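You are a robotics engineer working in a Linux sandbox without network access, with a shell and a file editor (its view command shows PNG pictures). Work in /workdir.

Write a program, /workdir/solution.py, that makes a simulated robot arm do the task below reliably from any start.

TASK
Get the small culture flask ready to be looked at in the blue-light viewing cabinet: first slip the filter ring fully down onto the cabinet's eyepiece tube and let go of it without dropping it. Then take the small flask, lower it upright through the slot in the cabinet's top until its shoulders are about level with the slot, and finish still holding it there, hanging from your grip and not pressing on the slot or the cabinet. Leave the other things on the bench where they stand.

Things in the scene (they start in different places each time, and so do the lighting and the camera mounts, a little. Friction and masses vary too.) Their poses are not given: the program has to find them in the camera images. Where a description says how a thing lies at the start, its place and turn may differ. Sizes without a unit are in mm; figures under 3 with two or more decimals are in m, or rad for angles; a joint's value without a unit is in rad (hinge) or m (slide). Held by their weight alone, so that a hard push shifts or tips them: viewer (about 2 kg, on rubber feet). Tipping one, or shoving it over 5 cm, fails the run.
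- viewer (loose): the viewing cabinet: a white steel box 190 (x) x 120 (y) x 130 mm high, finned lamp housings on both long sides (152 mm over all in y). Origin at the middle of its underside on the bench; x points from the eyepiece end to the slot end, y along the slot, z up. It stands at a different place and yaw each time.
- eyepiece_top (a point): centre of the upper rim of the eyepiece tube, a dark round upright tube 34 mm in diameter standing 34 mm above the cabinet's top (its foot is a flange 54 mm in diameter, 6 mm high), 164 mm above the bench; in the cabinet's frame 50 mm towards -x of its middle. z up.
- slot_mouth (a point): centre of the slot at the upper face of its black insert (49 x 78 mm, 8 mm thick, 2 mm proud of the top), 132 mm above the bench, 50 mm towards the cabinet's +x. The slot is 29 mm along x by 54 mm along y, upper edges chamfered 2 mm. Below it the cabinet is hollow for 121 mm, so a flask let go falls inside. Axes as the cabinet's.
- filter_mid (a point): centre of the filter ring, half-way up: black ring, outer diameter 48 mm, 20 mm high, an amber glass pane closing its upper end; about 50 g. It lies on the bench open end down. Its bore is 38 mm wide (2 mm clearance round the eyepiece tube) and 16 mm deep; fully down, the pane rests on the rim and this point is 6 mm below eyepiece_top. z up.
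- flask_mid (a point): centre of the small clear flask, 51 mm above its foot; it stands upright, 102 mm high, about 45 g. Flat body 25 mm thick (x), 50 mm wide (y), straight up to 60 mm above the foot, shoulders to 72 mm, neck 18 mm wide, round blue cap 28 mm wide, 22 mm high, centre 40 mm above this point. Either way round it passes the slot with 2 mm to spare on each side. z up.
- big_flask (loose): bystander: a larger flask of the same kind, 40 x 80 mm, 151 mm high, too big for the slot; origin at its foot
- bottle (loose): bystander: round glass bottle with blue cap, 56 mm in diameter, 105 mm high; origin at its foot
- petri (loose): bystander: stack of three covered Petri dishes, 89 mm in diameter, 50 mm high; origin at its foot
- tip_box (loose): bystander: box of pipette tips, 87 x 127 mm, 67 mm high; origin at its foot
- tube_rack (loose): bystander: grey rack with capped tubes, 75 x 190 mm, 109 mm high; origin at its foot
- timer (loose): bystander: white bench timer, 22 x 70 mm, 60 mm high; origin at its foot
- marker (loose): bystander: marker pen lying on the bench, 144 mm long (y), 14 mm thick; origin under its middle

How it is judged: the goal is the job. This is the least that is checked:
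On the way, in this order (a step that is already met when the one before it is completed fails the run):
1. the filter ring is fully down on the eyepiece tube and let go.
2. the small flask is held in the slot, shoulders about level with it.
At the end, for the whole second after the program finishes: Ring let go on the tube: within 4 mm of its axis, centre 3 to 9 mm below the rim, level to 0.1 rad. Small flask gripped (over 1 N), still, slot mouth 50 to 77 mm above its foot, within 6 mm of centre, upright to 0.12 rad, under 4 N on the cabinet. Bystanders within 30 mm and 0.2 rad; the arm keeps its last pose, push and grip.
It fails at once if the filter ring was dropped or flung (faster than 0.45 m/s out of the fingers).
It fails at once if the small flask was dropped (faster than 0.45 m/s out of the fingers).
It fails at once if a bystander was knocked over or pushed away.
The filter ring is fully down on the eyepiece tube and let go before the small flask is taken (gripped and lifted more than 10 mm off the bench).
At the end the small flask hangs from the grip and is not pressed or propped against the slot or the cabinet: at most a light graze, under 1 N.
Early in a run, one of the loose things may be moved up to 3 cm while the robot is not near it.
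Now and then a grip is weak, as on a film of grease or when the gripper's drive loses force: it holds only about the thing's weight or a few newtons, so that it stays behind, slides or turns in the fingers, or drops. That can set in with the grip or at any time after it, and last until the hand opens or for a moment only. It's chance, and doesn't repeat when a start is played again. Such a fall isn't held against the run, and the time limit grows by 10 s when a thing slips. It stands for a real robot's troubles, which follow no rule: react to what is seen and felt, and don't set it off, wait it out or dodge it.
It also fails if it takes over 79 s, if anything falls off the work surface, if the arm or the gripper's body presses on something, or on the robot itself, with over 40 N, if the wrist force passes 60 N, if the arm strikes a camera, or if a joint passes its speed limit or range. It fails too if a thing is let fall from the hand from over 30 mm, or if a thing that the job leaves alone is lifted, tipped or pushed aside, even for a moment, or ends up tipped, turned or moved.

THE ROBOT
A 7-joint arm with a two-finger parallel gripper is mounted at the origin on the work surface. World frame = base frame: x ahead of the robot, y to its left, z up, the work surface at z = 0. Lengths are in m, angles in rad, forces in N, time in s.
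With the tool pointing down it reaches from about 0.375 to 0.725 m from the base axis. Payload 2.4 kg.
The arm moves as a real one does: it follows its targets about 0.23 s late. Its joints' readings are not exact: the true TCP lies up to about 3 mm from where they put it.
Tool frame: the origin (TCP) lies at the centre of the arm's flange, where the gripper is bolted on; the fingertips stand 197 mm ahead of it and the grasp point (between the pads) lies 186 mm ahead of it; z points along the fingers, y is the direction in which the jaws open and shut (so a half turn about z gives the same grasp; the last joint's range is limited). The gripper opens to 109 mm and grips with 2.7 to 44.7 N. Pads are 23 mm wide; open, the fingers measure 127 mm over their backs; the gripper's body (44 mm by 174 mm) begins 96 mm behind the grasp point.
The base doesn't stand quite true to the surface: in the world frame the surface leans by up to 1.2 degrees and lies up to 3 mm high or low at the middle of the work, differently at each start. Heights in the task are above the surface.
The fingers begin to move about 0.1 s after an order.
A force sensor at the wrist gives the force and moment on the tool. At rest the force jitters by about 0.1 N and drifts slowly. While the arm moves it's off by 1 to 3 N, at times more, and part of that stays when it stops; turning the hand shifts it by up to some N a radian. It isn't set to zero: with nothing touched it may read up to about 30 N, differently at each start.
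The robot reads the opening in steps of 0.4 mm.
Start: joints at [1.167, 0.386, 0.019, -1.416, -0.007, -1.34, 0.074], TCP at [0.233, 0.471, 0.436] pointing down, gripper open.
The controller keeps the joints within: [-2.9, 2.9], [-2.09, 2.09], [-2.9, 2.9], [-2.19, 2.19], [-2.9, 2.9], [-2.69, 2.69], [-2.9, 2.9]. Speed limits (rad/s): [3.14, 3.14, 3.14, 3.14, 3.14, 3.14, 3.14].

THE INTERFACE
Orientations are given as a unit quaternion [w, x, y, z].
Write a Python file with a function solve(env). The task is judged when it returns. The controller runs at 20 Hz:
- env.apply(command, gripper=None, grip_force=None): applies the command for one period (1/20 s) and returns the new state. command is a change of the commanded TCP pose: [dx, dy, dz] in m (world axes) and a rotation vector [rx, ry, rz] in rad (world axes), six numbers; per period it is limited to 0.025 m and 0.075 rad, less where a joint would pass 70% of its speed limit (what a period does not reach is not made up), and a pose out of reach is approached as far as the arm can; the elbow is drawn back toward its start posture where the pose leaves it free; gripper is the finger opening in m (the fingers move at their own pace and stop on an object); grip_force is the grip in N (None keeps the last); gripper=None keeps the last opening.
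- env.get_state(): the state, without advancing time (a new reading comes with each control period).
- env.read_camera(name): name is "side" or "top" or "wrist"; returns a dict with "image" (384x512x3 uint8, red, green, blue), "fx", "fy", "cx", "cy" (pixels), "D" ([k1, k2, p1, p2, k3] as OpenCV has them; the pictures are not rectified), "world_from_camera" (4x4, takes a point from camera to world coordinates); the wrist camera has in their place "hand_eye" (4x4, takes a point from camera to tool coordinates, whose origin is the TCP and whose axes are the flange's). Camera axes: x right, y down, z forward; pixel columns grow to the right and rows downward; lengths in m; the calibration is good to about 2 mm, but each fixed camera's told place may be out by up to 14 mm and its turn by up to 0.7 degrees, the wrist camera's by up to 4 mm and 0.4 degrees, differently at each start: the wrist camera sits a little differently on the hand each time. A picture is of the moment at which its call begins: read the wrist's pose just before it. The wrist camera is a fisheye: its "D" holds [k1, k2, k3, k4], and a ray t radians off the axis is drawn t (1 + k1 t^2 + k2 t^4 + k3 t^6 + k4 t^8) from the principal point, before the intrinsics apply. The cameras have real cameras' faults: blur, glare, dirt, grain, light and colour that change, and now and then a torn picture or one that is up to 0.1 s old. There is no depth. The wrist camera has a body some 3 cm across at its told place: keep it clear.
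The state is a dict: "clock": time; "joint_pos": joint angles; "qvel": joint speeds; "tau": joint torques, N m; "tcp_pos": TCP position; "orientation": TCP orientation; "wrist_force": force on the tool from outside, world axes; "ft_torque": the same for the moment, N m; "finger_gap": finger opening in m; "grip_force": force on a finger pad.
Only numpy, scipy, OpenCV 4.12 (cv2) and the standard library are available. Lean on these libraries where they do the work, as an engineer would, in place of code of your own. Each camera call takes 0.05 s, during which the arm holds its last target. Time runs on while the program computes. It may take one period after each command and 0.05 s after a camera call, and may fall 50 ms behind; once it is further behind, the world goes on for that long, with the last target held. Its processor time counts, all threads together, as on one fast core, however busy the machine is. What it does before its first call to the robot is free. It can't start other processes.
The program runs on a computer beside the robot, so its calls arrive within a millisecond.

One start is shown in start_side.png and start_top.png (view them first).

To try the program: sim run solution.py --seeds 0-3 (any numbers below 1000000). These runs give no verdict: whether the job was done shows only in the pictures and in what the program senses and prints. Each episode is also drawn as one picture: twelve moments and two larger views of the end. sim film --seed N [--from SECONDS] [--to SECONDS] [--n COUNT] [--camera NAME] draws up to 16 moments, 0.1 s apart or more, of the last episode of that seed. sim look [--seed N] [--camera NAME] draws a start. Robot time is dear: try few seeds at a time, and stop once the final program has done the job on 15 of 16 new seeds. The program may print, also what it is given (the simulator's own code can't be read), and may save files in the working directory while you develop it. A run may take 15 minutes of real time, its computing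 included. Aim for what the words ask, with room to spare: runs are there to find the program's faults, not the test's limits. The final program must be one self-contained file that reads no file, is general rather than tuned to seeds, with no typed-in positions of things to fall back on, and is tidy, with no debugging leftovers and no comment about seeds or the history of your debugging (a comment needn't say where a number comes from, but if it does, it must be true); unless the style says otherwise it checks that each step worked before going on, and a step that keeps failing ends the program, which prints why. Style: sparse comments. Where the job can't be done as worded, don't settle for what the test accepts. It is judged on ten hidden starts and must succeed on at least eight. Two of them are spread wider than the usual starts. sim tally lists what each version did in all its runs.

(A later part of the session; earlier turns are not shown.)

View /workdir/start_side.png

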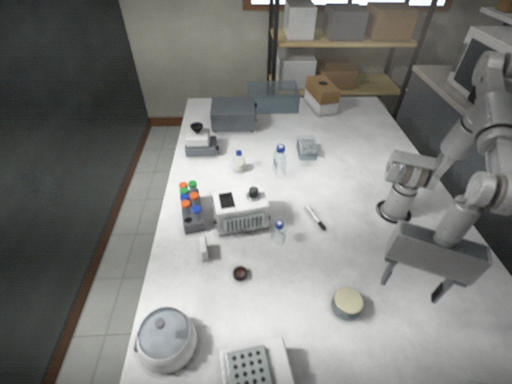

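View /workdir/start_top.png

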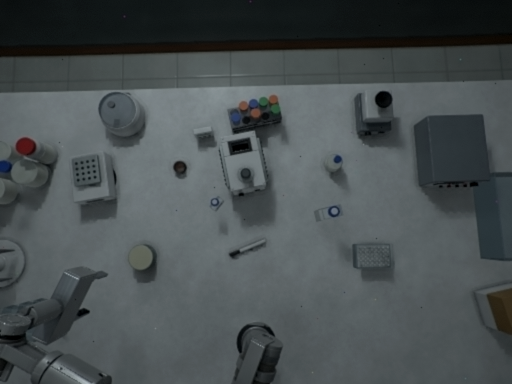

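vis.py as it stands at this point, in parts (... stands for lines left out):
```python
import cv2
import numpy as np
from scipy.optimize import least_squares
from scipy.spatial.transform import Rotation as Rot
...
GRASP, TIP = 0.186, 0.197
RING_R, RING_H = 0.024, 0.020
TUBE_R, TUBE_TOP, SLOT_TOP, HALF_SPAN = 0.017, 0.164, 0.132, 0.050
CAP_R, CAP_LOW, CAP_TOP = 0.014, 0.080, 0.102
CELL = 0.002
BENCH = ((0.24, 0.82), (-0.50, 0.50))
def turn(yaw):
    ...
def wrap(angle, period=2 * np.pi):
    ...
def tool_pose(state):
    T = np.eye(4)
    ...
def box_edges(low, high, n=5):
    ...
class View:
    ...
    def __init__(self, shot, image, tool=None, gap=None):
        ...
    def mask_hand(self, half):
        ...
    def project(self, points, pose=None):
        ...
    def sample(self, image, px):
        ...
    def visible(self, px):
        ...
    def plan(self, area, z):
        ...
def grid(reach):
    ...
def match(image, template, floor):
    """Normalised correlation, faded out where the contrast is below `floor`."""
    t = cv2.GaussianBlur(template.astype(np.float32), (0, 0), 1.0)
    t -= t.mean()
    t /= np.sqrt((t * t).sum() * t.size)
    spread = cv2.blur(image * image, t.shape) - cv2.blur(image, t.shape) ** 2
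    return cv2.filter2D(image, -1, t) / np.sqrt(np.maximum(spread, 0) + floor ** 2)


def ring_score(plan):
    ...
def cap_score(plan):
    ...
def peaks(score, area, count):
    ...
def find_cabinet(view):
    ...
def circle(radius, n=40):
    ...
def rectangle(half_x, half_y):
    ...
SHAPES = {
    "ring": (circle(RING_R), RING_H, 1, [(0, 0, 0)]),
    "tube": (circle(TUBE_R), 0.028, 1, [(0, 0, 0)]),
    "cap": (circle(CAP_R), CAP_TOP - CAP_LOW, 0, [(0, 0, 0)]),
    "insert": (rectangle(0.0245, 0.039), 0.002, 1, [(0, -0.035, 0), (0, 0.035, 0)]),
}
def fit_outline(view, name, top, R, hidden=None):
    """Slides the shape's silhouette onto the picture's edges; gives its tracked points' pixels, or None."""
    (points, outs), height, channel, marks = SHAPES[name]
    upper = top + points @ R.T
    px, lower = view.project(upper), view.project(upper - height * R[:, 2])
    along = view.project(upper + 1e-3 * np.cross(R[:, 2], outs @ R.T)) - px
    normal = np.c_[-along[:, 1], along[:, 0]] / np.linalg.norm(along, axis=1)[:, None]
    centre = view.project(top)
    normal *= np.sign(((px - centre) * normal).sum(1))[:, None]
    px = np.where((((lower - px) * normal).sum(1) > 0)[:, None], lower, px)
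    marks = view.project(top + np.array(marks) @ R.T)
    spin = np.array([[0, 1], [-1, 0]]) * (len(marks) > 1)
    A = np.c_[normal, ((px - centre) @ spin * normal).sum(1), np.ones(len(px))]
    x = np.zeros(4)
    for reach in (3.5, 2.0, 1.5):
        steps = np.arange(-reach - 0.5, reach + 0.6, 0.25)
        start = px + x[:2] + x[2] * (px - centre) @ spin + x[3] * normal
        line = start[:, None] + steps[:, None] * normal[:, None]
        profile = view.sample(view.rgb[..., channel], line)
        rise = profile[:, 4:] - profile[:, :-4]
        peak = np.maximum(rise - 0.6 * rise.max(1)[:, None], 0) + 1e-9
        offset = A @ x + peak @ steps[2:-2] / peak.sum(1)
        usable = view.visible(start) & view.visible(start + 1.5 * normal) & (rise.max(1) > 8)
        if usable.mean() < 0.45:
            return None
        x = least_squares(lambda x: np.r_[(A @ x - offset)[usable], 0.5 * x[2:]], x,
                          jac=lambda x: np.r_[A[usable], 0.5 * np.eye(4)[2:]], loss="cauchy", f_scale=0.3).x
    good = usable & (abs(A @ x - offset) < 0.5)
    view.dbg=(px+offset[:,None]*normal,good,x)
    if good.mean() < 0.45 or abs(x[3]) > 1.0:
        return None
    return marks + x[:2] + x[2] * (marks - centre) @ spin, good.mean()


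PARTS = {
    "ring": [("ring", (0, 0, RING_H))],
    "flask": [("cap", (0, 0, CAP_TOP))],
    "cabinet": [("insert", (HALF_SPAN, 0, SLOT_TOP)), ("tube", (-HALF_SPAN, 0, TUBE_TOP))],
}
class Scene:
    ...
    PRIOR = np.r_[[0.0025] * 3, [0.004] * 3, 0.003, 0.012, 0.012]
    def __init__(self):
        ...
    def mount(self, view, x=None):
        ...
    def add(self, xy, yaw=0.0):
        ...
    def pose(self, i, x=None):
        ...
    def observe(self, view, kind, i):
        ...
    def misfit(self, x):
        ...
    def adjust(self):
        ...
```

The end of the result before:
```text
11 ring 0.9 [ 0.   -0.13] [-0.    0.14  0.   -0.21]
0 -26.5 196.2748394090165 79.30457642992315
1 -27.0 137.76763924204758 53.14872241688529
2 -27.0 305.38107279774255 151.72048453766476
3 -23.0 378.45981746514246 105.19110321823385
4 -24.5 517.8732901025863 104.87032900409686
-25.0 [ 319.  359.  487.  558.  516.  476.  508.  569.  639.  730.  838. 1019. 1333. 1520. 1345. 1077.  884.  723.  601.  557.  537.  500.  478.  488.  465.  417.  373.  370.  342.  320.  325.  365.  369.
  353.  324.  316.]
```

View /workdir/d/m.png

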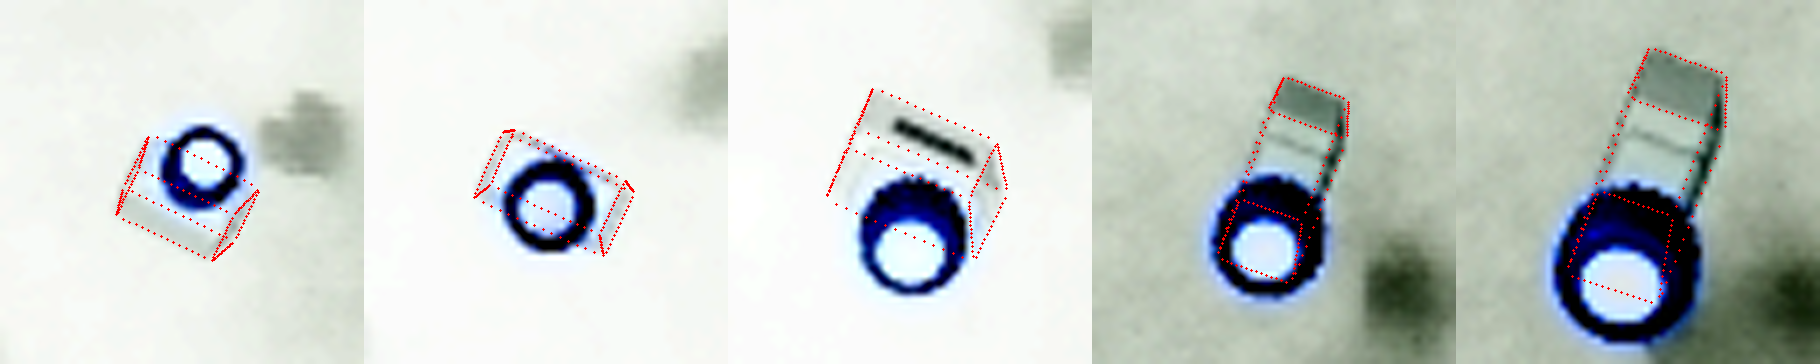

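```bash
cd /workdir; cat > solution.py <<'E'
"""Puts the filter ring on the cabinet's eyepiece, then holds the small flask in the cabinet's slot."""
import cv2
import numpy as np
from scipy.optimize import least_squares
from scipy.spatial.transform import Rotation as Rot

cv2.setNumThreads(1)

DT = 0.05
GRASP, TIP, BODY = 0.186, 0.197, 0.090
RING_R, RING_H, BORE_DEPTH = 0.024, 0.020, 0.016
TUBE_R, TUBE_TOP, SLOT_TOP, HALF_SPAN = 0.017, 0.164, 0.132, 0.050
CAP_R, CAP_LOW, CAP_TOP, SHOULDERS = 0.014, 0.080, 0.102, 0.066
CLEAR = 0.185
HOVER = CLEAR + TIP - GRASP
REACH = (0.37, 0.71)
BENCH = ((0.24, 0.82), (-0.50, 0.50))
CELL = 0.002
GRIP_FORCE = 25.0
UP = np.array([0.0, 0.0, 1.0])
DOWN = np.diag([1.0, -1.0, -1.0])


class Setback(Exception):
    """A step did not work; the stage it belongs to may be tried again."""


def turn(yaw):
    c, s = np.cos(yaw), np.sin(yaw)
    return np.array([[c, -s, 0], [s, c, 0], [0, 0, 1]])


def wrap(angle, period=2 * np.pi):
    return (angle + period / 2) % period - period / 2


def heading(R):
    return np.arctan2(R[1, 0], R[0, 0])


def to_local(T, points):
    return (points - T[:3, 3]) @ T[:3, :3]


def to_world(T, points):
    return points @ T[:3, :3].T + T[:3, 3]


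def tool_pose(state):
    T = np.eye(4)
    T[:3, :3] = Rot.from_quat(np.roll(state["orientation"], -1)).as_matrix()
    T[:3, 3] = state["tcp_pos"]
    return T


def box_points(low, high, n=5):
    return np.stack(np.meshgrid(*[np.linspace(a, b, n) for a, b in zip(low, high)]), -1).reshape(-1, 3)


def around(xy, reach):
    return [(a - reach, a + reach) for a in xy[:2]]


def cells(area, z):
    x, y = np.meshgrid(*[np.arange(a, b - CELL / 2, CELL) for a, b in area], indexing="ij")
    return np.stack([x, y, np.full_like(x, z)], -1)


# ---------------------------------------------------------------- pictures

class View:
    """A picture with its camera model; `tool` is the hand's pose if it is from the wrist camera."""

    def __init__(self, shot, image, tool=None, gap=None):
        self.rgb = image.astype(np.float32)
        self.log = np.log(self.rgb + 10)
        self.f = np.array([shot["fx"], shot["fy"]])
        self.c = np.array([shot["cx"], shot["cy"]])
        self.D = np.asarray(shot["D"])
        self.tool = tool
        self.mount = shot["world_from_camera" if tool is None else "hand_eye"]
        self.pose = self.mount if tool is None else tool @ self.mount
        self.free = np.full(image.shape[:2], 255, np.uint8)
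        if tool is not None:
            self.mask_hand(gap / 2)

    def mask_hand(self, half):
        edge = self.project(np.linspace((0.023, -0.09, 0.079), (0.023, 0.09, 0.079), 15), self.mount)
        h, w = self.free.shape
        cv2.fillPoly(self.free, [np.r_[edge, [(w, h), (0, h)]].round().astype(np.int32)], 0)
        for s in (-1, 1):
            self.mask(to_world(self.tool, box_points((-0.012, s * half, BODY), (0.012, s * (half + 0.009), TIP))))
            self.mask(to_world(self.tool, box_points((-0.02, s * half, 0.07), (0.02, s * (half + 0.04), 0.093))))

    def mask(self, points, free=None):
        hull = cv2.convexHull(self.project(points).round().astype(np.int32))
        return cv2.fillConvexPoly(self.free if free is None else free, hull, 0)

    def project(self, points, pose=None):
        p = to_local(self.pose if pose is None else pose, points)
        r, z, k = np.hypot(p[..., 0], p[..., 1]) + 1e-9, p[..., 2], self.D
        if self.tool is None:
            r2 = (r / z) ** 2
            scale = (1 + r2 * (k[0] + r2 * (k[1] + r2 * k[4]))) / z
        else:
            t = np.arctan2(r, z)
            t2 = t * t
            scale = t * (1 + t2 * (k[0] + t2 * (k[1] + t2 * (k[2] + t2 * k[3])))) / r
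        return p[..., :2] * scale[..., None] * self.f + self.c

    def visible(self, px):
        x, y = np.moveaxis(px.astype(np.float32), -1, 0)
        return cv2.remap(self.free, x, y, cv2.INTER_NEAREST).reshape(x.shape) > 0

    def plan(self, area, z):
        """The log picture redrawn on the level plane at height z, and where the hand does not hide it."""
        px = self.project(cells(area, z))
        return sample(self.log, px), self.visible(px)


def sample(image, px):
    return cv2.remap(image, px.astype(np.float32), None, cv2.INTER_LINEAR, borderMode=cv2.BORDER_REPLICATE)


# ---------------------------------------------------------------- search by templates

def grid(reach):
    n = round(reach / CELL)
    return np.mgrid[-n:n + 1, -n:n + 1] * CELL


def match(image, template, floor):
    """Normalised correlation, faded out where the contrast is below `floor`."""
    t = cv2.GaussianBlur(template.astype(np.float32), (0, 0), 1.0)
    t -= t.mean()
    t /= np.sqrt((t * t).sum() * t.size)
    spread = cv2.blur(image * image, t.shape) - cv2.blur(image, t.shape) ** 2
    return cv2.filter2D(image, -1, t) / np.sqrt(np.maximum(spread, 0) + floor ** 2)


def peaks(score, area, count):
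    score, found = score.copy(), []
    for _ in range(count):
        _, best, _, (j, i) = cv2.minMaxLoc(score)
        found.append((best, np.array([area[0][0] + i * CELL, area[1][0] + j * CELL]), 0.0))
        cv2.circle(score, (j, i), 15, -1, -1)
    return found


def find_ring(view, area):
    plan, free = view.plan(area, RING_H)
    r = np.hypot(*grid(0.036))
    dark = match(plan[..., 1], -1.0 * (r < RING_R) + 0.2 * (r < 0.018), 0.1)
    amber = match(plan[..., 0] - plan[..., 2], r < 0.02, 0.03)
    return peaks((0.6 * dark + 0.4 * amber) * free, area, 3)


def find_flask(view, area):
    plan, free = view.plan(area, CAP_TOP - 0.002)
    r = np.hypot(*grid(0.024))
    disc, cap = r <= 0.009, r < CAP_R
    dark = match(plan[..., 0], 1.3 * disc - cap, 0.03)
    blue = match(plan[..., 2] - plan[..., 0], cap - 0.4 * disc, 0.03)
    return peaks(0.5 * (dark + blue) * free, area, 3)


def find_cabinet(view, area):
    top = view.plan(area, SLOT_TOP)[0][..., 1]
    tube = match(view.plan(area, TUBE_TOP)[0][..., 1], -1.0 * (np.hypot(*grid(0.03)) < TUBE_R), 0.1)
    tube = cv2.dilate(tube, np.ones((5, 5)))
    x, y = grid(0.05)
    found = []
    for yaw in np.radians(np.arange(-90, 90, 10)):
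        c, s = np.cos(yaw), np.sin(yaw)
        slot = match(top, -1.0 * ((abs(c * x + s * y) < 0.0245) & (abs(c * y - s * x) < 0.039)), 0.1)
        for a in (yaw, wrap(yaw + np.pi)):
            shift = 2 * HALF_SPAN / CELL * np.array([np.sin(a), np.cos(a)])
            moved = cv2.warpAffine(tube, np.c_[np.eye(2), shift], tube.shape[::-1])
            score, xy, _ = peaks((slot + moved) / 2, area, 1)[0]
            found.append((score, xy - HALF_SPAN * turn(a)[:2, 0], a))
    return [max(found, key=lambda f: f[0])]


def coloured_cells(views, area, z):
    """Points at height z that are coloured in every view that sees them: the caps of flasks, bottles and tubes."""
    taken, seen = True, False
    for view in views:
        plan, free = view.plan(area, z)
        tint = plan - plan.mean(2, keepdims=True)
        tint = np.linalg.norm(tint - np.median(tint[free], axis=0), axis=2)
        coloured = cv2.morphologyEx(np.uint8(tint > 0.13), cv2.MORPH_CLOSE, np.ones((11, 11)))
        taken, seen = taken & ((coloured > 0) | ~free), seen | free
    return cells(area, z)[taken & seen]


# ---------------------------------------------------------------- measurement by edges

def circle(radius, n=40):
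    a = np.arange(n) * 2 * np.pi / n
    out = np.c_[np.cos(a), np.sin(a), np.zeros(n)]
    return radius * out, out


def rectangle(half_x, half_y):
    long = [((s * half_x, u * half_y, 0), (s, 0, 0)) for s in (-1, 1) for u in np.linspace(-0.88, 0.88, 18)]
    short = [((u * half_x, s * half_y, 0), (0, s, 0)) for s in (-1, 1) for u in np.linspace(-0.8, 0.8, 12)]
    return np.array(long + short).transpose(1, 0, 2)


# Dark upright prisms: outline with its normals, height, colour channel, tracked points of the top face.
SHAPES = {
    "ring": (circle(RING_R), RING_H, 1, np.zeros((1, 3))),
    "tube": (circle(TUBE_R), 0.028, 1, np.zeros((1, 3))),
    "cap": (circle(CAP_R), CAP_TOP - CAP_LOW, 0, np.zeros((1, 3))),
    "insert": (rectangle(0.0245, 0.039), 0.002, 1, np.array([(0, -0.035, 0), (0, 0.035, 0)])),
}
TOPS = {
    "ring": np.array([0, 0, RING_H]),
    "tube": np.array([-HALF_SPAN, 0, TUBE_TOP]),
    "cap": np.array([0, 0, CAP_TOP]),
    "insert": np.array([HALF_SPAN, 0, SLOT_TOP]),
}


def fit_outline(view, name, top, R):
    """Slides the shape's silhouette onto the picture's edges; gives its tracked points' pixels, or None."""
    (points, outs), height, channel, marks = SHAPES[name]
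    upper = top + points @ R.T
    px, lower, centre = view.project(upper), view.project(upper - height * R[:, 2]), view.project(top)
    along = view.project(upper + 1e-3 * np.cross(R[:, 2], outs @ R.T)) - px
    normal = along[:, ::-1] * (-1, 1) / np.linalg.norm(along, axis=1)[:, None]
    normal *= np.sign(((px - centre) * normal).sum(1))[:, None]
    px = np.where((((lower - px) * normal).sum(1) > 0)[:, None], lower, px)
    spin = np.array([[0, 1], [-1, 0]]) * (len(marks) > 1)

    # Unknowns: shift (2), rotation, and the swelling of the outline that blur and exposure cause.
    A = np.c_[normal, ((px - centre) @ spin * normal).sum(1), np.ones(len(px))]
    x = np.zeros(4)
    for reach in (3.5, 2.0, 1.5):
        steps = np.arange(-reach - 0.5, reach + 0.6, 0.25)
        start = px + x[:2] + x[2] * (px - centre) @ spin + x[3] * normal
        profile = sample(view.rgb[..., channel], start[:, None] + steps[:, None] * normal[:, None])
        rise = profile[:, 4:] - profile[:, :-4]
        peak = np.maximum(rise - 0.6 * rise.max(1)[:, None], 0) + 1e-9
        offset = A @ x + peak @ steps[2:-2] / peak.sum(1)
        usable = view.visible(start) & view.visible(start + 1.5 * normal) & (rise.max(1) > 8)
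        if usable.mean() < 0.4:
            return None
        J, b = np.r_[A[usable], 0.5 * np.eye(4)[2:]], np.r_[offset[usable], 0, 0]
        x = least_squares(lambda x: J @ x - b, x, jac=lambda x: J.copy(), loss="cauchy", f_scale=0.3).x
    good = usable & (abs(A @ x - offset) < 0.5)
    if good.mean() < 0.35 or good.sum() < 0.6 * usable.sum() or abs(x[3]) > 1.0:
        return None
    marks = view.project(top + marks @ R.T)
    return marks + x[:2] + x[2] * (marks - centre) @ spin


def flask_edges():
    u = np.linspace(-0.85, 0.85, 14)[:, None]
    lines = []
    for s in (-1, 1):
        for z in (0.001, 0.060):
            lines.append((s * 0.0125, 0, z) + u * (0, 0.025, 0))
            lines.append((0, s * 0.025, z) + u * (0.0125, 0, 0))
        for t in (-1, 1):
            lines.append((s * 0.0125, t * 0.025, 0.03) + u * (0, 0, 0.03))
    return np.array(lines)


def edge_evidence(view, foot, R, yaws):
    """For each yaw, how well the edges of the flask's clear body lie along contrast in the picture."""
    lines = flask_edges()
    px = view.project(foot + np.array([lines @ (R @ turn(a)).T for a in yaws]))
    along = px[:, :, -1] - px[:, :, 0]
    length = np.linalg.norm(along, axis=-1)
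    normal = along[..., ::-1] * (-1, 1) / (length[..., None] + 1e-9)
    cap = circle(CAP_R + 0.003)[0]
    free = view.mask(foot + np.r_[cap + CAP_LOW * UP, cap + CAP_TOP * UP] @ R.T, view.free.copy())
    free = cv2.GaussianBlur(cv2.erode(free, np.ones((3, 3))) / np.float32(255), (0, 0), 0.7)
    steps = np.arange(-1.5, 1.6, 0.5)
    taps = px[..., None, :] + steps[:, None] * normal[:, :, None, None]
    profile = sample(view.rgb.mean(2), taps.reshape(len(yaws), -1, 2)).reshape(taps.shape[:-1])
    weight = sample(free, px.reshape(len(yaws), -1, 2)).reshape(px.shape[:-1])
    rise = (np.tanh((profile[..., 2:] - profile[..., :-2]) / 12) * weight[..., None]).mean(2)
    return (np.sqrt(rise ** 2 @ np.hanning(len(steps))[1:-1]) * length).sum(1)


def flask_yaw(views, foot, R):
    best = 0.0
    for span, step in ((90, 3), (6, 0.25)):
        yaws = best + np.radians(np.arange(-span, span + step, step))
        best = yaws[np.argmax(sum(edge_evidence(v, foot, R, yaws) for v in views))]
    return heading(R) + best


class Scene:
    """Joint estimate of the wrist camera's mount, the bench plane and the things seen on it.

    x holds the mount's error (6), the bench's height and slopes (3), then x, y, extra height and yaw
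    of a thing for each visit to it, as it may have been moved between visits.
    """

    PRIOR = np.r_[[0.0025] * 3, [0.004] * 3, 0.003, 0.012, 0.012]

    def __init__(self):
        self.x = np.zeros(9)
        self.sightings = []

    def add(self, xy, yaw=0.0):
        self.x = np.r_[self.x, xy[:2], 0, yaw]
        return len(self.x) - 4

    def forget(self, i):
        self.sightings = [s for s in self.sightings if s[1] != i]

    @staticmethod
    def mount(view, x):
        T = view.mount.copy()
        T[:3, :3] = cv2.Rodrigues(x[3:6])[0] @ T[:3, :3]
        T[:3, 3] += x[:3]
        return T

    def calibrate(self, view):
        view.pose = view.tool @ self.mount(view, self.x)
        return view

    def lean(self, x=None):
        x = self.x if x is None else x
        return cv2.Rodrigues(np.array([x[8], -x[7], 0]))[0]

    def height(self, xy, x=None):
        x = self.x if x is None else x
        return x[6] + x[7] * (xy[0] - 0.55) + x[8] * xy[1]

    def pose(self, i, x=None):
        x = self.x if x is None else x
        return np.r_[x[i:i + 2], self.height(x[i:i + 2], x) + x[i + 2]], self.lean(x) @ turn(x[i + 3])

    def point(self, i, local):
        p, R = self.pose(i)
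        return p + R @ local

    def observe(self, view, i, parts):
        """Adds what the view shows of the parts of thing i; gives the number of parts recognised."""
        self.calibrate(view)
        R, before = self.pose(i)[1], len(self.sightings)
        for name in parts:
            px = fit_outline(view, name, self.point(i, TOPS[name]), R)
            if px is not None:
                self.sightings.append((view, i, TOPS[name] + SHAPES[name][3], px))
        if len(self.sightings) > before:
            self.adjust()
        return len(self.sightings) - before

    def misfit(self, x):
        poses = {i: self.pose(i, x) for i in {s[1] for s in self.sightings}}
        mount = self.mount(self.sightings[0][0], x)
        return np.concatenate([(view.project(poses[i][0] + local @ poses[i][1].T, view.tool @ mount) - px).ravel()
                               for view, i, local, px in self.sightings])

    def adjust(self):
        x0 = self.x.copy()
        x0[:9], x0[11::4] = 0, 0
        sigma = np.r_[self.PRIOR, np.tile([0.05, 0.05, 0.0007, 1.0], len(x0) // 4 - 2)]
        self.x = least_squares(lambda x: np.r_[self.misfit(x) / 0.2, (x - x0) / sigma], self.x,
                               loss="soft_l1", f_scale=1.5, x_scale=0.003, ftol=1e-3, max_nfev=8).x


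# ---------------------------------------------------------------- the arm

class Arm:
    """Moves the grasp point, keeping count of the commanded pose."""

    def __init__(self, env):
        self.env = env
        self.state = env.get_state()
        self.watch = None
        self.resync()

    @property
    def tool(self):
        return tool_pose(self.state)

    @property
    def point(self):
        return to_world(self.tool, GRASP * UP)

    def resync(self):
        self.p, self.R = self.point, self.tool[:3, :3]

    def step(self, p=None, R=None, **grip):
        p, R = self.p if p is None else p, self.R if R is None else R
        shift = p - self.p - GRASP * (R - self.R)[:, 2]
        self.state = self.env.apply(np.r_[shift, Rot.from_matrix(R @ self.R.T).as_rotvec()], **grip)
        self.p, self.R = p, R
        if self.watch:
            self.watch()

    def move(self, p, R=None, speed=0.33, settle=True, **grip):
        p0, R0 = self.p, self.R
        swing = Rot.from_matrix((R0 if R is None else R) @ R0.T).as_rotvec()
        distance = np.linalg.norm(p - p0)
        cruise = max(distance / speed, np.linalg.norm(swing) / 1.35, 0.1)
        ramp = np.hanning(8)
        pace = np.convolve(np.ones(int(np.ceil(cruise / DT))), ramp[1:-1])
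        for u in np.cumsum(pace) / pace.sum():
            self.step(p0 + u * (p - p0), Rot.from_rotvec(u * swing).as_matrix() @ R0, **grip)
        if settle:
            self.settle()

    def settle(self):
        for n in range(25):
            before = self.tool
            self.step()
            change = self.tool - before
            if n > 2 and abs(change[:3, 3]).max() < 0.00025 and abs(change[:3, :3]).max() < 0.001:
                return

    def force(self, periods=5):
        readings = []
        for _ in range(periods):
            self.step()
            readings.append(self.state["wrist_force"])
        return np.mean(readings, axis=0)

    def align(self, target, local=GRASP * UP):
        """Trims out the joints' friction until the tool's point `local` rests on the target."""
        close = 0
        for _ in range(30):
            error = target - to_world(self.tool, local)
            close = close + 1 if np.linalg.norm(error) < 0.0003 else 0
            if close > 2:
                return
            self.step(self.p + 0.13 * error)

    def lower(self, target, axis, speed, limit, local=GRASP * UP):
        """Lowers the tool's point `local` along the axis onto the target; stops on a touch, giving its force."""
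        zero = self.force(3)
        lead = self.p - to_world(self.tool, local)
        left = (to_world(self.tool, local) - target) @ axis
        for _ in range(int(max(left, 0) / speed / DT) + 20):
            error = to_world(self.tool, local) - target
            load = self.state["wrist_force"] - zero
            if load @ axis > limit or np.linalg.norm(load) > 2 * limit:
                self.step(self.p + axis * ((error + target + lead - self.p) @ axis))
                return load
            if error @ axis < 0.0005:
                break
            drop = min(speed * DT, left)
            left -= drop
            self.step(self.p - drop * axis - 0.1 * (error - (error @ axis) * axis))
        return None

    def fingers(self, gap):
        still = 0
        for n in range(40):
            before = self.state["finger_gap"]
            self.step(gripper=gap, grip_force=GRIP_FORCE)
            still = still + 1 if n > 2 and abs(self.state["finger_gap"] - before) < 0.0002 else 0
            if still > 2:
                break
        return self.state["finger_gap"]

    def look(self, camera="wrist"):
        """The median of three pictures, which removes a torn or stale one."""
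        shots = [self.env.read_camera(camera)]
        self.state = self.env.get_state()
        shots += [self.env.read_camera(camera) for _ in range(2)]
        a, b, c = (s["image"] for s in shots)
        image = np.maximum(np.minimum(a, b), np.minimum(np.maximum(a, b), c))
        if camera != "wrist":
            return View(shots[0], image)
        return View(shots[0], image, self.tool, self.state["finger_gap"])


def clearance(points, centre, yaw, half_x, half_y):
    """Distance on the bench's plane from a turned rectangle to the nearest of the points."""
    local = abs((points - centre) @ turn(yaw))[:, :2] - (half_x, half_y)
    return (np.linalg.norm(np.maximum(local, 0), axis=1) + np.minimum(local.max(1), 0)).min(initial=1.0)


# ---------------------------------------------------------------- the job

class Job:
    def __init__(self, env):
        self.arm, self.scene = Arm(env), Scene()

    def hand(self, yaw):
        return self.scene.lean() @ turn(yaw) @ DOWN

    def go(self, xy, z, yaw=None, **options):
        r = np.hypot(*xy[:2])
        xy = xy[:2] * np.clip(r, *REACH) / r
        self.arm.move(np.r_[xy, z + self.scene.height(xy)], None if yaw is None else self.hand(yaw), **options)

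    def look_from(self, xy, offset, z, yaw, **options):
        self.go(xy[:2] + turn(yaw)[:2, :2] @ offset, z, yaw, **options)
        return self.scene.calibrate(self.arm.look())

    def survey(self):
        top = self.arm.look("top")
        self.guess = {"ring": find_ring(top, BENCH), "cap": find_flask(top, BENCH)}
        _, xy, yaw = find_cabinet(top, BENCH)[0]
        self.cabinet = self.scene.add(xy, yaw)
        self.arm.settle()
        self.arm.resync()

    def identify(self, part, finder):
        """Looks closely at the places where the thing may be; gives its index in the scene and the views."""
        for _, xy, _ in self.guess[part]:
            yaw = np.arctan2(xy[1], xy[0])
            side = 1 if self.arm.p[1] > xy[1] else -1
            first = self.look_from(xy, (-0.06, 0.03 * side), HOVER, yaw - 0.5 * side, gripper=0.109)
            score, xy, _ = finder(first, around(xy, 0.07))[0]
            print(part,'score',score,xy)
            i = self.scene.add(xy)
            if score > 0.55 and self.scene.observe(first, i, [part]):
                second = self.look_from(xy, (-0.05, -0.03 * side), HOVER, yaw + 0.5 * side)
                if self.scene.observe(second, i, [part]):
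                    return i, [first, second]
            self.scene.forget(i)
        raise Setback(f"the {part} was not found")

    def find_cabinet_again(self, view):
        score, xy, yaw = find_cabinet(view, around(self.scene.pose(self.cabinet)[0], 0.14))[0]
        print('cab score',score,xy,yaw)
        if score < 0.6:
            return False
        i = self.scene.add(xy, yaw)
        if not self.scene.observe(view, i, ["insert", "tube"]):
            return False
        self.cabinet = i
        return True

    def grasp_yaw(self, views, centre, z, opening, preferred):
        """The turn of the hand that leaves most room to the neighbours."""
        area = around(centre, 0.15)
        low, tall = (coloured_cells(views, area, h) for h in (0.097, 0.140))
        low, tall = (c[np.linalg.norm((c - centre)[:, :2], axis=1) > 0.04] for c in (low, tall))
        p, R = self.scene.pose(self.cabinet)
        cabinet = p + box_points((-0.1, -0.076, 0), (0.1, 0.076, 0), 21)[::21] @ R.T
        body_low = z + GRASP - BODY

        def room(yaw):
            fingers, body = (centre, yaw, 0.012, opening / 2 + 0.012), (centre, yaw, 0.022, 0.087)
            gaps = [clearance(cabinet, *fingers), clearance(low, *fingers) - 0.015, clearance(tall, *fingers) - 0.025]
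            if body_low < TUBE_TOP:
                gaps += [clearance(cabinet, *body), clearance(tall, *body), clearance(low, *body) + 0.02]
            return min(gaps)

        yaws = preferred + np.radians(np.arange(-90, 90, 7.5))
        yaw = max(yaws, key=lambda a: min(room(a), 0.03) - 0.003 * abs(wrap(a - preferred)))
        print('room',len(low),len(tall),room(yaw),yaw,preferred)
        return yaw

    def in_hand(self, view, part, top):
        """Where the centre of the held part's top lies in the tool's frame, taking its depth from `top`."""
        px = fit_outline(view, part, to_world(view.tool, top), view.tool[:3, :3] @ DOWN)
        if px is None:
            return None
        fit = least_squares(lambda xy: view.project(to_world(view.tool, np.r_[xy, top[2]])) - px[0], top[:2],
                            x_scale=0.001)
        return np.r_[fit.x, top[2]]

    def place_ring(self):
        arm, scene = self.arm, self.scene
        ring, views = self.identify("ring", find_ring)
        self.find_cabinet_again(views[0]) or self.find_cabinet_again(views[1])
        z, opening = 0.017, 0.068
        yaw = self.grasp_yaw(views, scene.pose(ring)[0], z, opening, heading(scene.pose(self.cabinet)[1]))
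        self.go(scene.pose(ring)[0], HOVER, yaw, gripper=opening)
        arm.move(scene.point(ring, (z + 0.03) * UP), speed=0.2)
        print('seen', scene.observe(arm.look(), ring, ["ring"]))
        arm.move(scene.point(ring, (z + 0.025) * UP), self.hand(yaw))
        print('touch', arm.lower(scene.point(ring, z * UP), scene.lean()[:, 2], 0.05, 5))
        print('gap', arm.fingers(0.0), arm.state['grip_force'])
        at_grasp = arm.tool
        top = lambda: to_local(at_grasp, scene.point(ring, TOPS["ring"])) * (1, 0, 1)
        arm.move(arm.p + 0.025 * UP, speed=0.1)
        print('held', top(), self.in_hand(scene.calibrate(arm.look()), "ring", top()))
        arm.move(np.r_[arm.p[:2], HOVER + 0.01], settle=False)

        yaw = heading(scene.pose(self.cabinet)[1])
        view = self.look_from(scene.point(self.cabinet, TOPS["tube"]), (-0.07, 0), HOVER + 0.01, yaw)
        held = self.in_hand(view, "ring", top())
        print('held', top(), held)
        if not self.find_cabinet_again(view):
            raise Setback("the cabinet was not found")
        yaw = heading(scene.pose(self.cabinet)[1])
        axis = scene.lean()[:, 2]
        local = held + RING_H * UP
        rim = scene.point(self.cabinet, TOPS["tube"])
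        arm.move(rim + 0.012 * axis - self.hand(yaw) @ (local - GRASP * UP), self.hand(yaw))
        last = arm.look()
        print('seen', scene.observe(last, self.cabinet, ["insert"]))
        held = self.in_hand(scene.calibrate(view), "ring", top())
        print('held', top(), held, self.in_hand(scene.calibrate(last), "ring", top()))
        local = held + RING_H * UP
        rim = scene.point(self.cabinet, TOPS["tube"])
        arm.align(rim + 0.006 * axis, local)
        load = arm.lower(rim - 0.022 * axis, axis, 0.015, 3, local)
        print('touch', load, to_world(arm.tool, local) - rim, arm.state['clock'])
        arm.settle()
        arm.fingers(opening)
        arm.move(np.r_[arm.p[:2], HOVER + 0.01], speed=0.1, settle=False)
        view = self.look_from(rim, (-0.04, 0), HOVER + 0.01, yaw, gripper=0.109)
        scene.observe(view, self.cabinet, ["insert"])
        c = scene.point(self.cabinet, TOPS["tube"] + 0.004 * UP)
        px = fit_outline(scene.calibrate(view), "ring", c, scene.lean())
        print('on tube', px, view.project(c), scene.x * 1e3)

    def hold_flask(self):
        arm, scene = self.arm, self.scene
        flask, views = self.identify("cap", find_flask)
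        body = flask_yaw([scene.calibrate(v) for v in views], *scene.pose(flask))
        body = wrap(body, np.pi)
        print('body', np.degrees(body))
        z, opening = 0.091, 0.046
        yaw = self.grasp_yaw(views, scene.pose(flask)[0], z, opening, body)
        self.go(scene.pose(flask)[0], HOVER, body - 0.8, gripper=opening)
        for a in (-0.8, -0.4, 0.4, 0.8, 1.57, 0):
            arm.move(scene.point(flask, 0.122 * UP), self.hand(body + a), speed=0.2)
            views.append(arm.look())
            print('seen', scene.observe(views[-1], flask, ["cap"]))
        arm.move(scene.point(flask, 0.122 * UP), self.hand(yaw), speed=0.2)
        arm.align(scene.point(flask, 0.122 * UP))
        print('touch', arm.lower(scene.point(flask, z * UP), scene.lean()[:, 2], 0.05, 3))
        views.append(arm.look())
        print('gap', arm.fingers(0.0), arm.state['grip_force'])
        at_grasp = arm.tool
        top = lambda: to_local(at_grasp, scene.point(flask, TOPS["cap"])) * (1, 0, 1)
        print([round(np.degrees(flask_yaw([scene.calibrate(v)], *scene.pose(flask))),1) for v in views])
        body = flask_yaw(views, *scene.pose(flask))
        print('body', np.degrees(body))
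        self.dbg = (views, scene.pose(flask))
        twist = wrap(heading(at_grasp) - body, np.pi)
        arm.move(arm.p + 0.02 * UP, speed=0.1)
        print('held', top(), self.in_hand(scene.calibrate(arm.look()), "cap", top()))
        arm.move(np.r_[arm.p[:2], CLEAR + z], settle=False)

        yaw = heading(scene.pose(self.cabinet)[1]) + twist
        view = self.look_from(scene.point(self.cabinet, TOPS["insert"]), (-0.06, 0), CLEAR + z, yaw)
        held = self.in_hand(view, "cap", top())
        print('held', top(), held)
        p, R = scene.pose(self.cabinet)
        self.cabinet = scene.add(p, heading(R))
        print('seen', scene.observe(view, self.cabinet, ["insert"]), scene.pose(self.cabinet)[0] - p)
        axis = scene.lean()[:, 2]
        yaw = heading(scene.pose(self.cabinet)[1]) + twist
        local = held + CAP_TOP * UP
        mouth = scene.point(self.cabinet, TOPS["insert"])
        arm.move(np.r_[mouth[:2], arm.p[2]], self.hand(yaw), settle=False)
        arm.move(mouth + 0.01 * axis - self.hand(yaw) @ (local - GRASP * UP), self.hand(yaw), speed=0.15)
        last = arm.look()
        print('held', self.in_hand(scene.calibrate(last), "cap", top()))
        arm.align(mouth + 0.006 * axis, local)
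        zero = arm.force()
        load = arm.lower(mouth - SHOULDERS * axis, axis, 0.03, 3, local)
        print('touch', load, to_world(arm.tool, local) - mouth, arm.force(10) - zero, arm.state['clock'])
        arm.look()
        self.fin = (mouth, axis, local, yaw)


def solve(env):
    job = Job(env)
    try:
        job.survey()
        job.place_ring()
        job.hold_flask()
    except Setback as why:
        print(f"Stopped: {why}.")
    return job
E
cat > dev.py <<'E'
import numpy as np, pickle, glob, traceback, os
np.set_printoptions(precision=4,suppress=True,linewidth=200)
G={'__name__':'sol'}
exec(compile(open('/workdir/solution.py').read(),'solution.py','exec'),G)
class Rec:
    def __init__(s,env): s.env=env; s.log=[]; s.shots=[]
    def apply(s,c,**k):
        st=s.env.apply(c,**k); s.log.append((dict(st),np.array(c),k)); return st
    def get_state(s): return s.env.get_state()
    def read_camera(s,n):
        st=s.env.get_state(); c=s.env.read_camera(n); s.shots.append(dict(c,s=dict(st),name=n)); return c
def gauge(job):
    """true centring error: walls of the slot by touch"""
    arm=job.arm; mouth,axis,local,yaw=job.fin
    R=job.scene.pose(job.cabinet)[1]; W=G['to_world']; Rot=G['Rot']
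    arm.watch=None
    arm.move(arm.p+0.016*axis,speed=.05); arm.align(mouth-.05*axis,local)
    p0=arm.p; mid=local-.046*G['UP']
    for k in (0,1):
        hit=[]
        for sg in (1,-1):
            z=arm.force(4); d=sg*R[:,k]
            for n in range(60):
                arm.step(arm.p+d*0.0002)
                if -(arm.state['wrist_force']-z)@d>1.2: break
            hit.append((W(arm.tool,mid)-mouth)@R[:,k]*1e3)
            arm.move(p0)
        print('GAUGE axis',k,np.round(hit,2),'centre %.2f play %.2f'%(np.mean(hit),hit[0]-hit[1]))
        p0=p0+R[:,k]*np.mean(hit)*1e-3; arm.move(p0)
    R0=arm.R; hit=[]
    for sg in (1,-1):
        arm.force(3); z=arm.state['ft_torque'][2]
        for n in range(60):
            arm.step(None,Rot.from_rotvec(axis*sg*0.005).as_matrix()@arm.R)
            if -sg*(arm.state['ft_torque'][2]-z)>0.04: break
        hit.append(np.degrees(G['wrap'](G['heading'](arm.tool)-yaw))); arm.move(p0,R0)
    print('GAUGE yaw',np.round(hit,2),'centre %.2f'%np.mean(hit)); job.truth=np.mean(hit)
def solve(env):
    r=Rec(env); job=None
    try:
        job=G['solve'](r)
        if os.path.exists('/workdir/GAUGE') and hasattr(job,'fin'): gauge(job)
    except Exception: traceback.print_exc(); print(traceback.format_exc())
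    k=len(glob.glob('/workdir/d/r*.pkl')); print('REC',k)
    dbg=None
    if hasattr(job,'dbg'): dbg=([v.__dict__ for v in job.dbg[0]],job.dbg[1],getattr(job,'truth',None))
    pickle.dump((r.shots,r.log,dbg),open(f'/workdir/d/r{k}.pkl','wb'))
E
touch GAUGE; time sim run dev.py --seeds 0
```

```text
seed 0: stopped at 64.31 s: the program stopped with an error, or used up its computing time (64.31 s, 0.46 s of it while the program computed)
  peaks (forces smoothed over 0.04 s; joint_speed as a share of its limit): {'wrist_N': 8.57, 'joint_speed': 0.46}
  printed:
    Traceback (most recent call last):
      File "/workdir/dev.py", line 47, in solve
        pickle.dump((r.shots,r.log,dbg),open(f'/workdir/d/r{k}.pkl','wb'))
        ~~~~~~~~~~~^^^^^^^^^^^^^^^^^^^^^^^^^^^^^^^^^^^^^^^^^^^^^^^^^^^^^^^
    OSError: [Errno 27] File too large
    ring score 0.8392382860183716 [ 0.57  -0.268]
    cab score 0.6232665181159973 [ 0.5003 -0.1939] -2.617993877991495
    cab score 0.5909289121627808 [ 0.506  -0.1818] -2.7925268031909276
    room 205 361 0.019581098633275146 -1.1344639475839382 -0.34906578418649004
    seen 1
    touch None
    gap 0.047724 25.007135951072996
    held [ 0.0002 -0.      0.1828] None
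    held [ 0.0002 -0.      0.1828] [-0.0002  0.0007  0.1828]
    cab score 0.8060721158981323 [ 0.5    -0.1178] -0.3490658503988659
    seen 1
    held [ 0.0004 -0.      0.1832] [0.0001 0.0008 0.1832] None
    touch [-0.8779  0.3722  5.5887] [ 0.0007 -0.0003 -0.0151] 20.2667
    on tube [[247.0272 181.3309]] [247.1009 182.2913] [    1.4329    -2.1496     0.6489    -4.7336    -1.1475     3.0154     0.992      5.6306     8.3801   505.0154  -116.899     -0.      -349.0659   570.2282  -268.4544    -0.1075     0.       500.3166
      -193.899     -0.     -2617.9939   499.0485  -118.1079     0.1615  -289.5801]
    cap score 0.7645027041435242 [0.58  0.142]
    body -26.2513178121933
    room 8 23 0.09665063265055693 -0.4581719288102075 -0.4581719288102075
    seen 1
    seen 1
    seen 1
    seen 1
    seen 1
    seen 1
    touch None
    gap 0.027548 24.996022582054138
    [np.float64(-26.0), np.float64(-25.5), np.float64(-25.0), np.float64(-24.0), np.float64(-27.3), np.float64(-25.8), np.float64(-28.0), np.float64(-25.0), np.float64(-26.0)]
    body -26.001876933831575
    held [-0.0001  0.      0.1747] [ 0.0003 -0.0001  0.1747]
    held [-0.0001  0.      0.1747] [ 0.0002 -0.      0.1747]
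    seen 1 [-0.0005  0.0014  0.    ]
    held [0.0003 0.0001 0.1747]
    touch None [ 0.0003  0.001  -0.0656] [-0.0385  0.0322 -0.1194] 50.9583
    GAUGE axis 0 [ 2.9  -1.21] centre 0.84 play 4.11
    GAUGE axis 1 [0.88 0.87] centre 0.87 play 0.00
    GAUGE yaw [ 5.62 -4.29] centre 0.67
    REC 0
seed 0 drawn, picture: /workdir/pics/film_3_0.png
1 run

real	1m14.457s
user	0m0.026s
sys	0m0.009s
```

View /workdir/pics/film_3_0.png

```bash
cd /workdir; ls -la d/r0.pkl; sim film --seed 0 --from 8 --to 22 --n 12 --camera wrist
```

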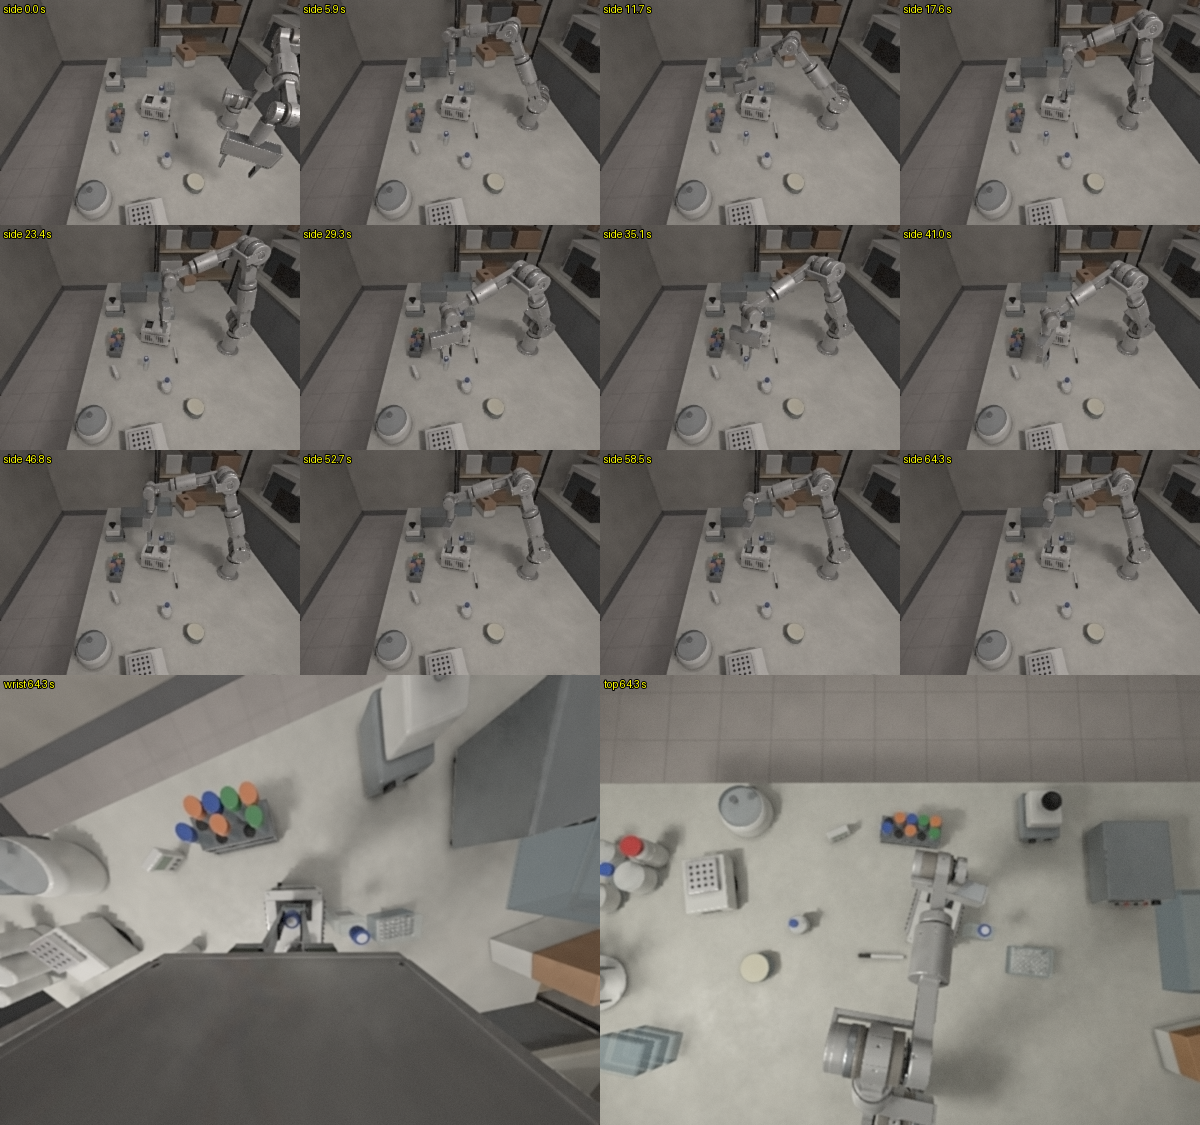

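```text
-rw-r--r-- 1 agent agent 67108864 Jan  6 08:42 d/r0.pkl
picture: /workdir/pics/part_0_0.png
```

View /workdir/pics/part_0_0.png

```bash
cd /workdir; rm d/r0.pkl; python3 - <<'E'
s=open('dev.py').read()
s=s.replace("s.shots.append(dict(c,s=dict(st),name=n))","s.shots.append(dict(c,s=dict(st),name=n))")
s=s.replace("dbg=([v.__dict__ for v in job.dbg[0]]","dbg=([dict(v.__dict__,rgb=v.rgb.astype('uint8'),log=None) for v in job.dbg[0]]")
s=s.replace("    pickle.dump((r.shots,","    sh=[dict(r.shots[i+1],image=np.median([c['image'] for c in r.shots[i:i+3]],0).astype('uint8')) for i in range(0,len(r.shots)-2,3)]\n    pickle.dump((sh,")
s=s.replace("""                if -(arm.state['wrist_force']-z)@d>1.2: break
""","""                cnt=cnt+1 if -(arm.state['wrist_force']-z)@d>1.2 else 0
                if cnt>2: break
""").replace("z=arm.force(4); d=sg*R[:,k]","z=arm.force(4); d=sg*R[:,k]; cnt=0")
open('dev.py','w').write(s)
s=open('solution.py').read()
a=s.index("def find_cabinet(view"); b=s.index("def coloured_cells")
s=s[:a]+'''def insert_score(plan, yaw):
    x, y = grid(0.05)
    c, s = np.cos(yaw), np.sin(yaw)
    return match(plan[..., 1], -1.0 * ((abs(c * x + s * y) < 0.0245) & (abs(c * y - s * x) < 0.039)), 0.1)


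def find_cabinet(view, area):
    """The best place for a dark insert with a dark tube 100 mm from it: score, the cabinet's middle, yaw."""
    plan = view.plan(area, SLOT_TOP)[0]
    tube = match(view.plan(area, TUBE_TOP)[0][..., 1], -1.0 * (np.hypot(*grid(0.03)) < TUBE_R), 0.1)
    tube = cv2.dilate(tube, np.ones((5, 5)))
    found = []
    for yaw in np.radians(np.arange(-90, 90, 10)):
        insert = insert_score(plan, yaw)
        for a in (yaw, wrap(yaw + np.pi)):
            shift = 2 * HALF_SPAN / CELL * np.array([np.sin(a), np.cos(a)])
            moved = cv2.warpAffine(tube, np.c_[np.eye(2), shift], tube.shape[::-1])
            score, xy = peaks((insert + moved) / 2, area, 1)[0]
            found.append((score, xy - HALF_SPAN * turn(a)[:2, 0], a))
    return max(found, key=lambda f: f[0])


def find_insert(view, near, yaw):
    """The same for a cabinet whose place is roughly known, by its insert alone."""
    area = around(near, 0.1)
    plan = view.plan(area, SLOT_TOP)[0]
    found = [(*peaks(insert_score(plan, a), area, 1)[0], a) for a in yaw + np.radians(np.arange(-20, 21, 5))]
    score, xy, yaw = max(found, key=lambda f: f[0])
    return score, xy - HALF_SPAN * turn(yaw)[:2, 0], yaw


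'''+s[b:]
s=s.replace("area[1][0] + j * CELL]), 0.0))","area[1][0] + j * CELL])))")
s=s.replace("find_cabinet(top, BENCH)[0]","find_cabinet(top, BENCH)").replace("for _, xy, _ in self.guess","for _, xy in self.guess").replace("score, xy, _ = finder","score, xy = finder")
s=s.replace("find_cabinet(view, around(self.scene.pose(self.cabinet)[0], 0.14))[0]",'find_insert(view, self.scene.point(self.cabinet, TOPS["insert"]), heading(self.scene.pose(self.cabinet)[1]))')
open('solution.py','w').write(s)
E
time sim run dev.py --seeds 1-3
```

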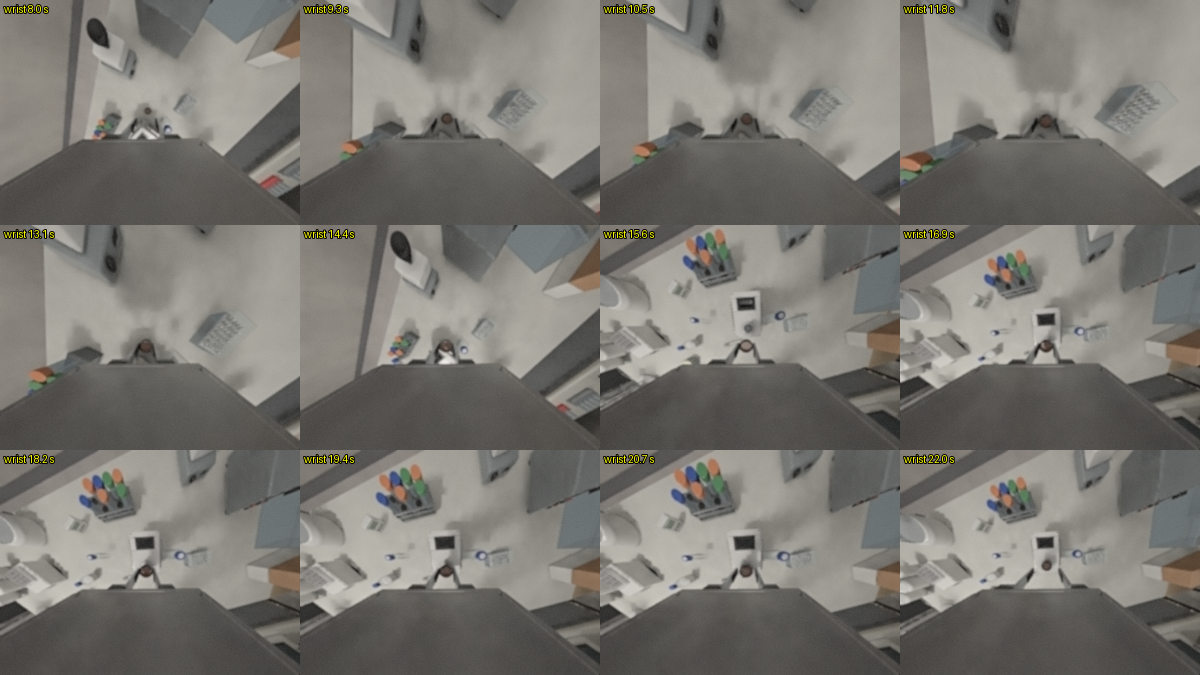

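```text
seed 1: ran (9.3 s, 0.25 s of it while the program computed)
  peaks (forces smoothed over 0.04 s; joint_speed as a share of its limit): {'wrist_N': 1.92, 'joint_speed': 0.46}
  printed:
    ring score 0.8536163568496704 [0.618 0.23 ]
    ring score 0.37570783495903015 [ 0.8  -0.15]
    ring score 0.3262595236301422 [ 0.784 -0.08 ]
    Stopped: the ring was not found.
    REC 0
seed 2: ran (64.78 s, 0.63 s of it while the program computed)
  peaks (forces smoothed over 0.04 s; joint_speed as a share of its limit): {'wrist_N': 7.56, 'joint_speed': 0.54}
  printed:
    ring score 0.8916121125221252 [0.6   0.386]
    cab score 0.9395631551742554 [ 0.4737 -0.0609] -0.2617993475663368
    room 0 81 0.08972808668757751 -0.2600178142855463 -0.2600178142855463
    seen 1
    touch None
    gap 0.048112 24.998361099942485
    held [ 0.0001 -0.      0.184 ] [-0.0001  0.      0.184 ]
    held [ 0.0001 -0.      0.184 ] [-0.0003 -0.0001  0.184 ]
    cab score 0.9500830769538879 [ 0.4749 -0.0664] -0.25992977829743197
    seen 1
    held [0.0002 0.     0.1828] [-0.0002 -0.      0.1828] [ 0.0007 -0.0001  0.1828]
    touch [-0.2827  0.0906  5.4599] [-0.0001  0.0001 -0.0184] 20.375
    on tube [[247.9963 180.7898]] [247.8445 181.4836] [   1.609    -1.6692    0.0786    0.8437    2.1269   -1.6071    0.1006    0.0605   10.0636  474.7596  -95.3176    0.     -174.5329  601.7417  389.7745    0.0174    0.      476.7899  -58.6503
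        0.0325 -258.7416  474.7195  -66.3984   -0.0444 -244.6388]
    cap score 0.8110175132751465 [ 0.504 -0.256]
    body 40.74994811708386
    room 365 292 0.03306664731020893 0.7112207646599771 0.7112207646599771
    seen 1
    seen 1
    seen 1
    seen 1
    seen 1
    seen 1
    touch None
    gap 0.027548 24.997598826885223
    [np.float64(41.7), np.float64(38.7), np.float64(41.2), np.float64(39.2), np.float64(42.2), np.float64(-88.3), np.float64(39.5), np.float64(42.5), np.float64(40.2)]
    body 40.74916568865238
    held [0.0001 0.     0.1747] [-0.0001  0.      0.1747]
    held [0.0001 0.     0.1747] [-0.0001 -0.0004  0.1747]
    seen 1 [ 0.0008  0.0002 -0.0004]
    held [-0.     -0.0002  0.1748]
    touch None [ 0.0002  0.0009 -0.0657] [ 0.112   0.0879 -0.0196] 49.9417
    GAUGE axis 0 [ 1.74 -2.89] centre -0.58 play 4.62
    GAUGE axis 1 [1.56 1.46] centre 1.51 play 0.10
    GAUGE yaw [ 4.7  -3.28] centre 0.71
    REC 2
seed 3: ran (14.76 s, 0.31 s of it while the program computed)
  peaks (forces smoothed over 0.04 s; joint_speed as a share of its limit): {'wrist_N': 3.29, 'joint_speed': 0.52}
  printed:
    Traceback (most recent call last):
      File "/workdir/dev.py", line 42, in solve
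        job=G['solve'](r)
      File "solution.py", line 682, in solve
        job.place_ring()
        ~~~~~~~~~~~~~~^^
      File "solution.py", line 605, in place_ring
        local = held + RING_H * UP
                ~~~~~^~~~~~~~~~~~~
    TypeError: unsupported operand type(s) for +: 'NoneType' and 'float'
    ring score 0.9007139205932617 [0.346 0.286]
    cab score 0.9382192492485046 [ 0.614 -0.068] 2.0334145203146498e-08
    room 0 0 0.24184116181337595 -0.0031142935094052963 -0.0031142935094052963
    seen 0
    touch None
    gap 0.04268 29.205372545932278
    held [0.0001 0.     0.1829] None
    held [0.0001 0.     0.1829] None
    cab score 0.8785755634307861 [ 0.6181 -0.0793] 0.08415216909031117
    Traceback (most recent call last):
      File "/workdir/dev.py", line 42, in solve
        job=G['solve'](r)
      File "solution.py", line 682, in solve
        job.place_ring()
        ~~~~~~~~~~~~~~^^
      File "solution.py", line 605, in place_ring
        local = held + RING_H * UP
                ~~~~~^~~~~~~~~~~~~
    TypeError: unsupported operand type(s) for +: 'NoneType' and 'float'
    
    REC 1
seed 1 drawn, picture: /workdir/pics/film_6_1.png
seed 2 drawn, picture: /workdir/pics/film_6_2.png
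seed 3 drawn, picture: /workdir/pics/film_6_3.png
3 run

real	1m13.393s
user	0m0.028s
sys	0m0.004s
```

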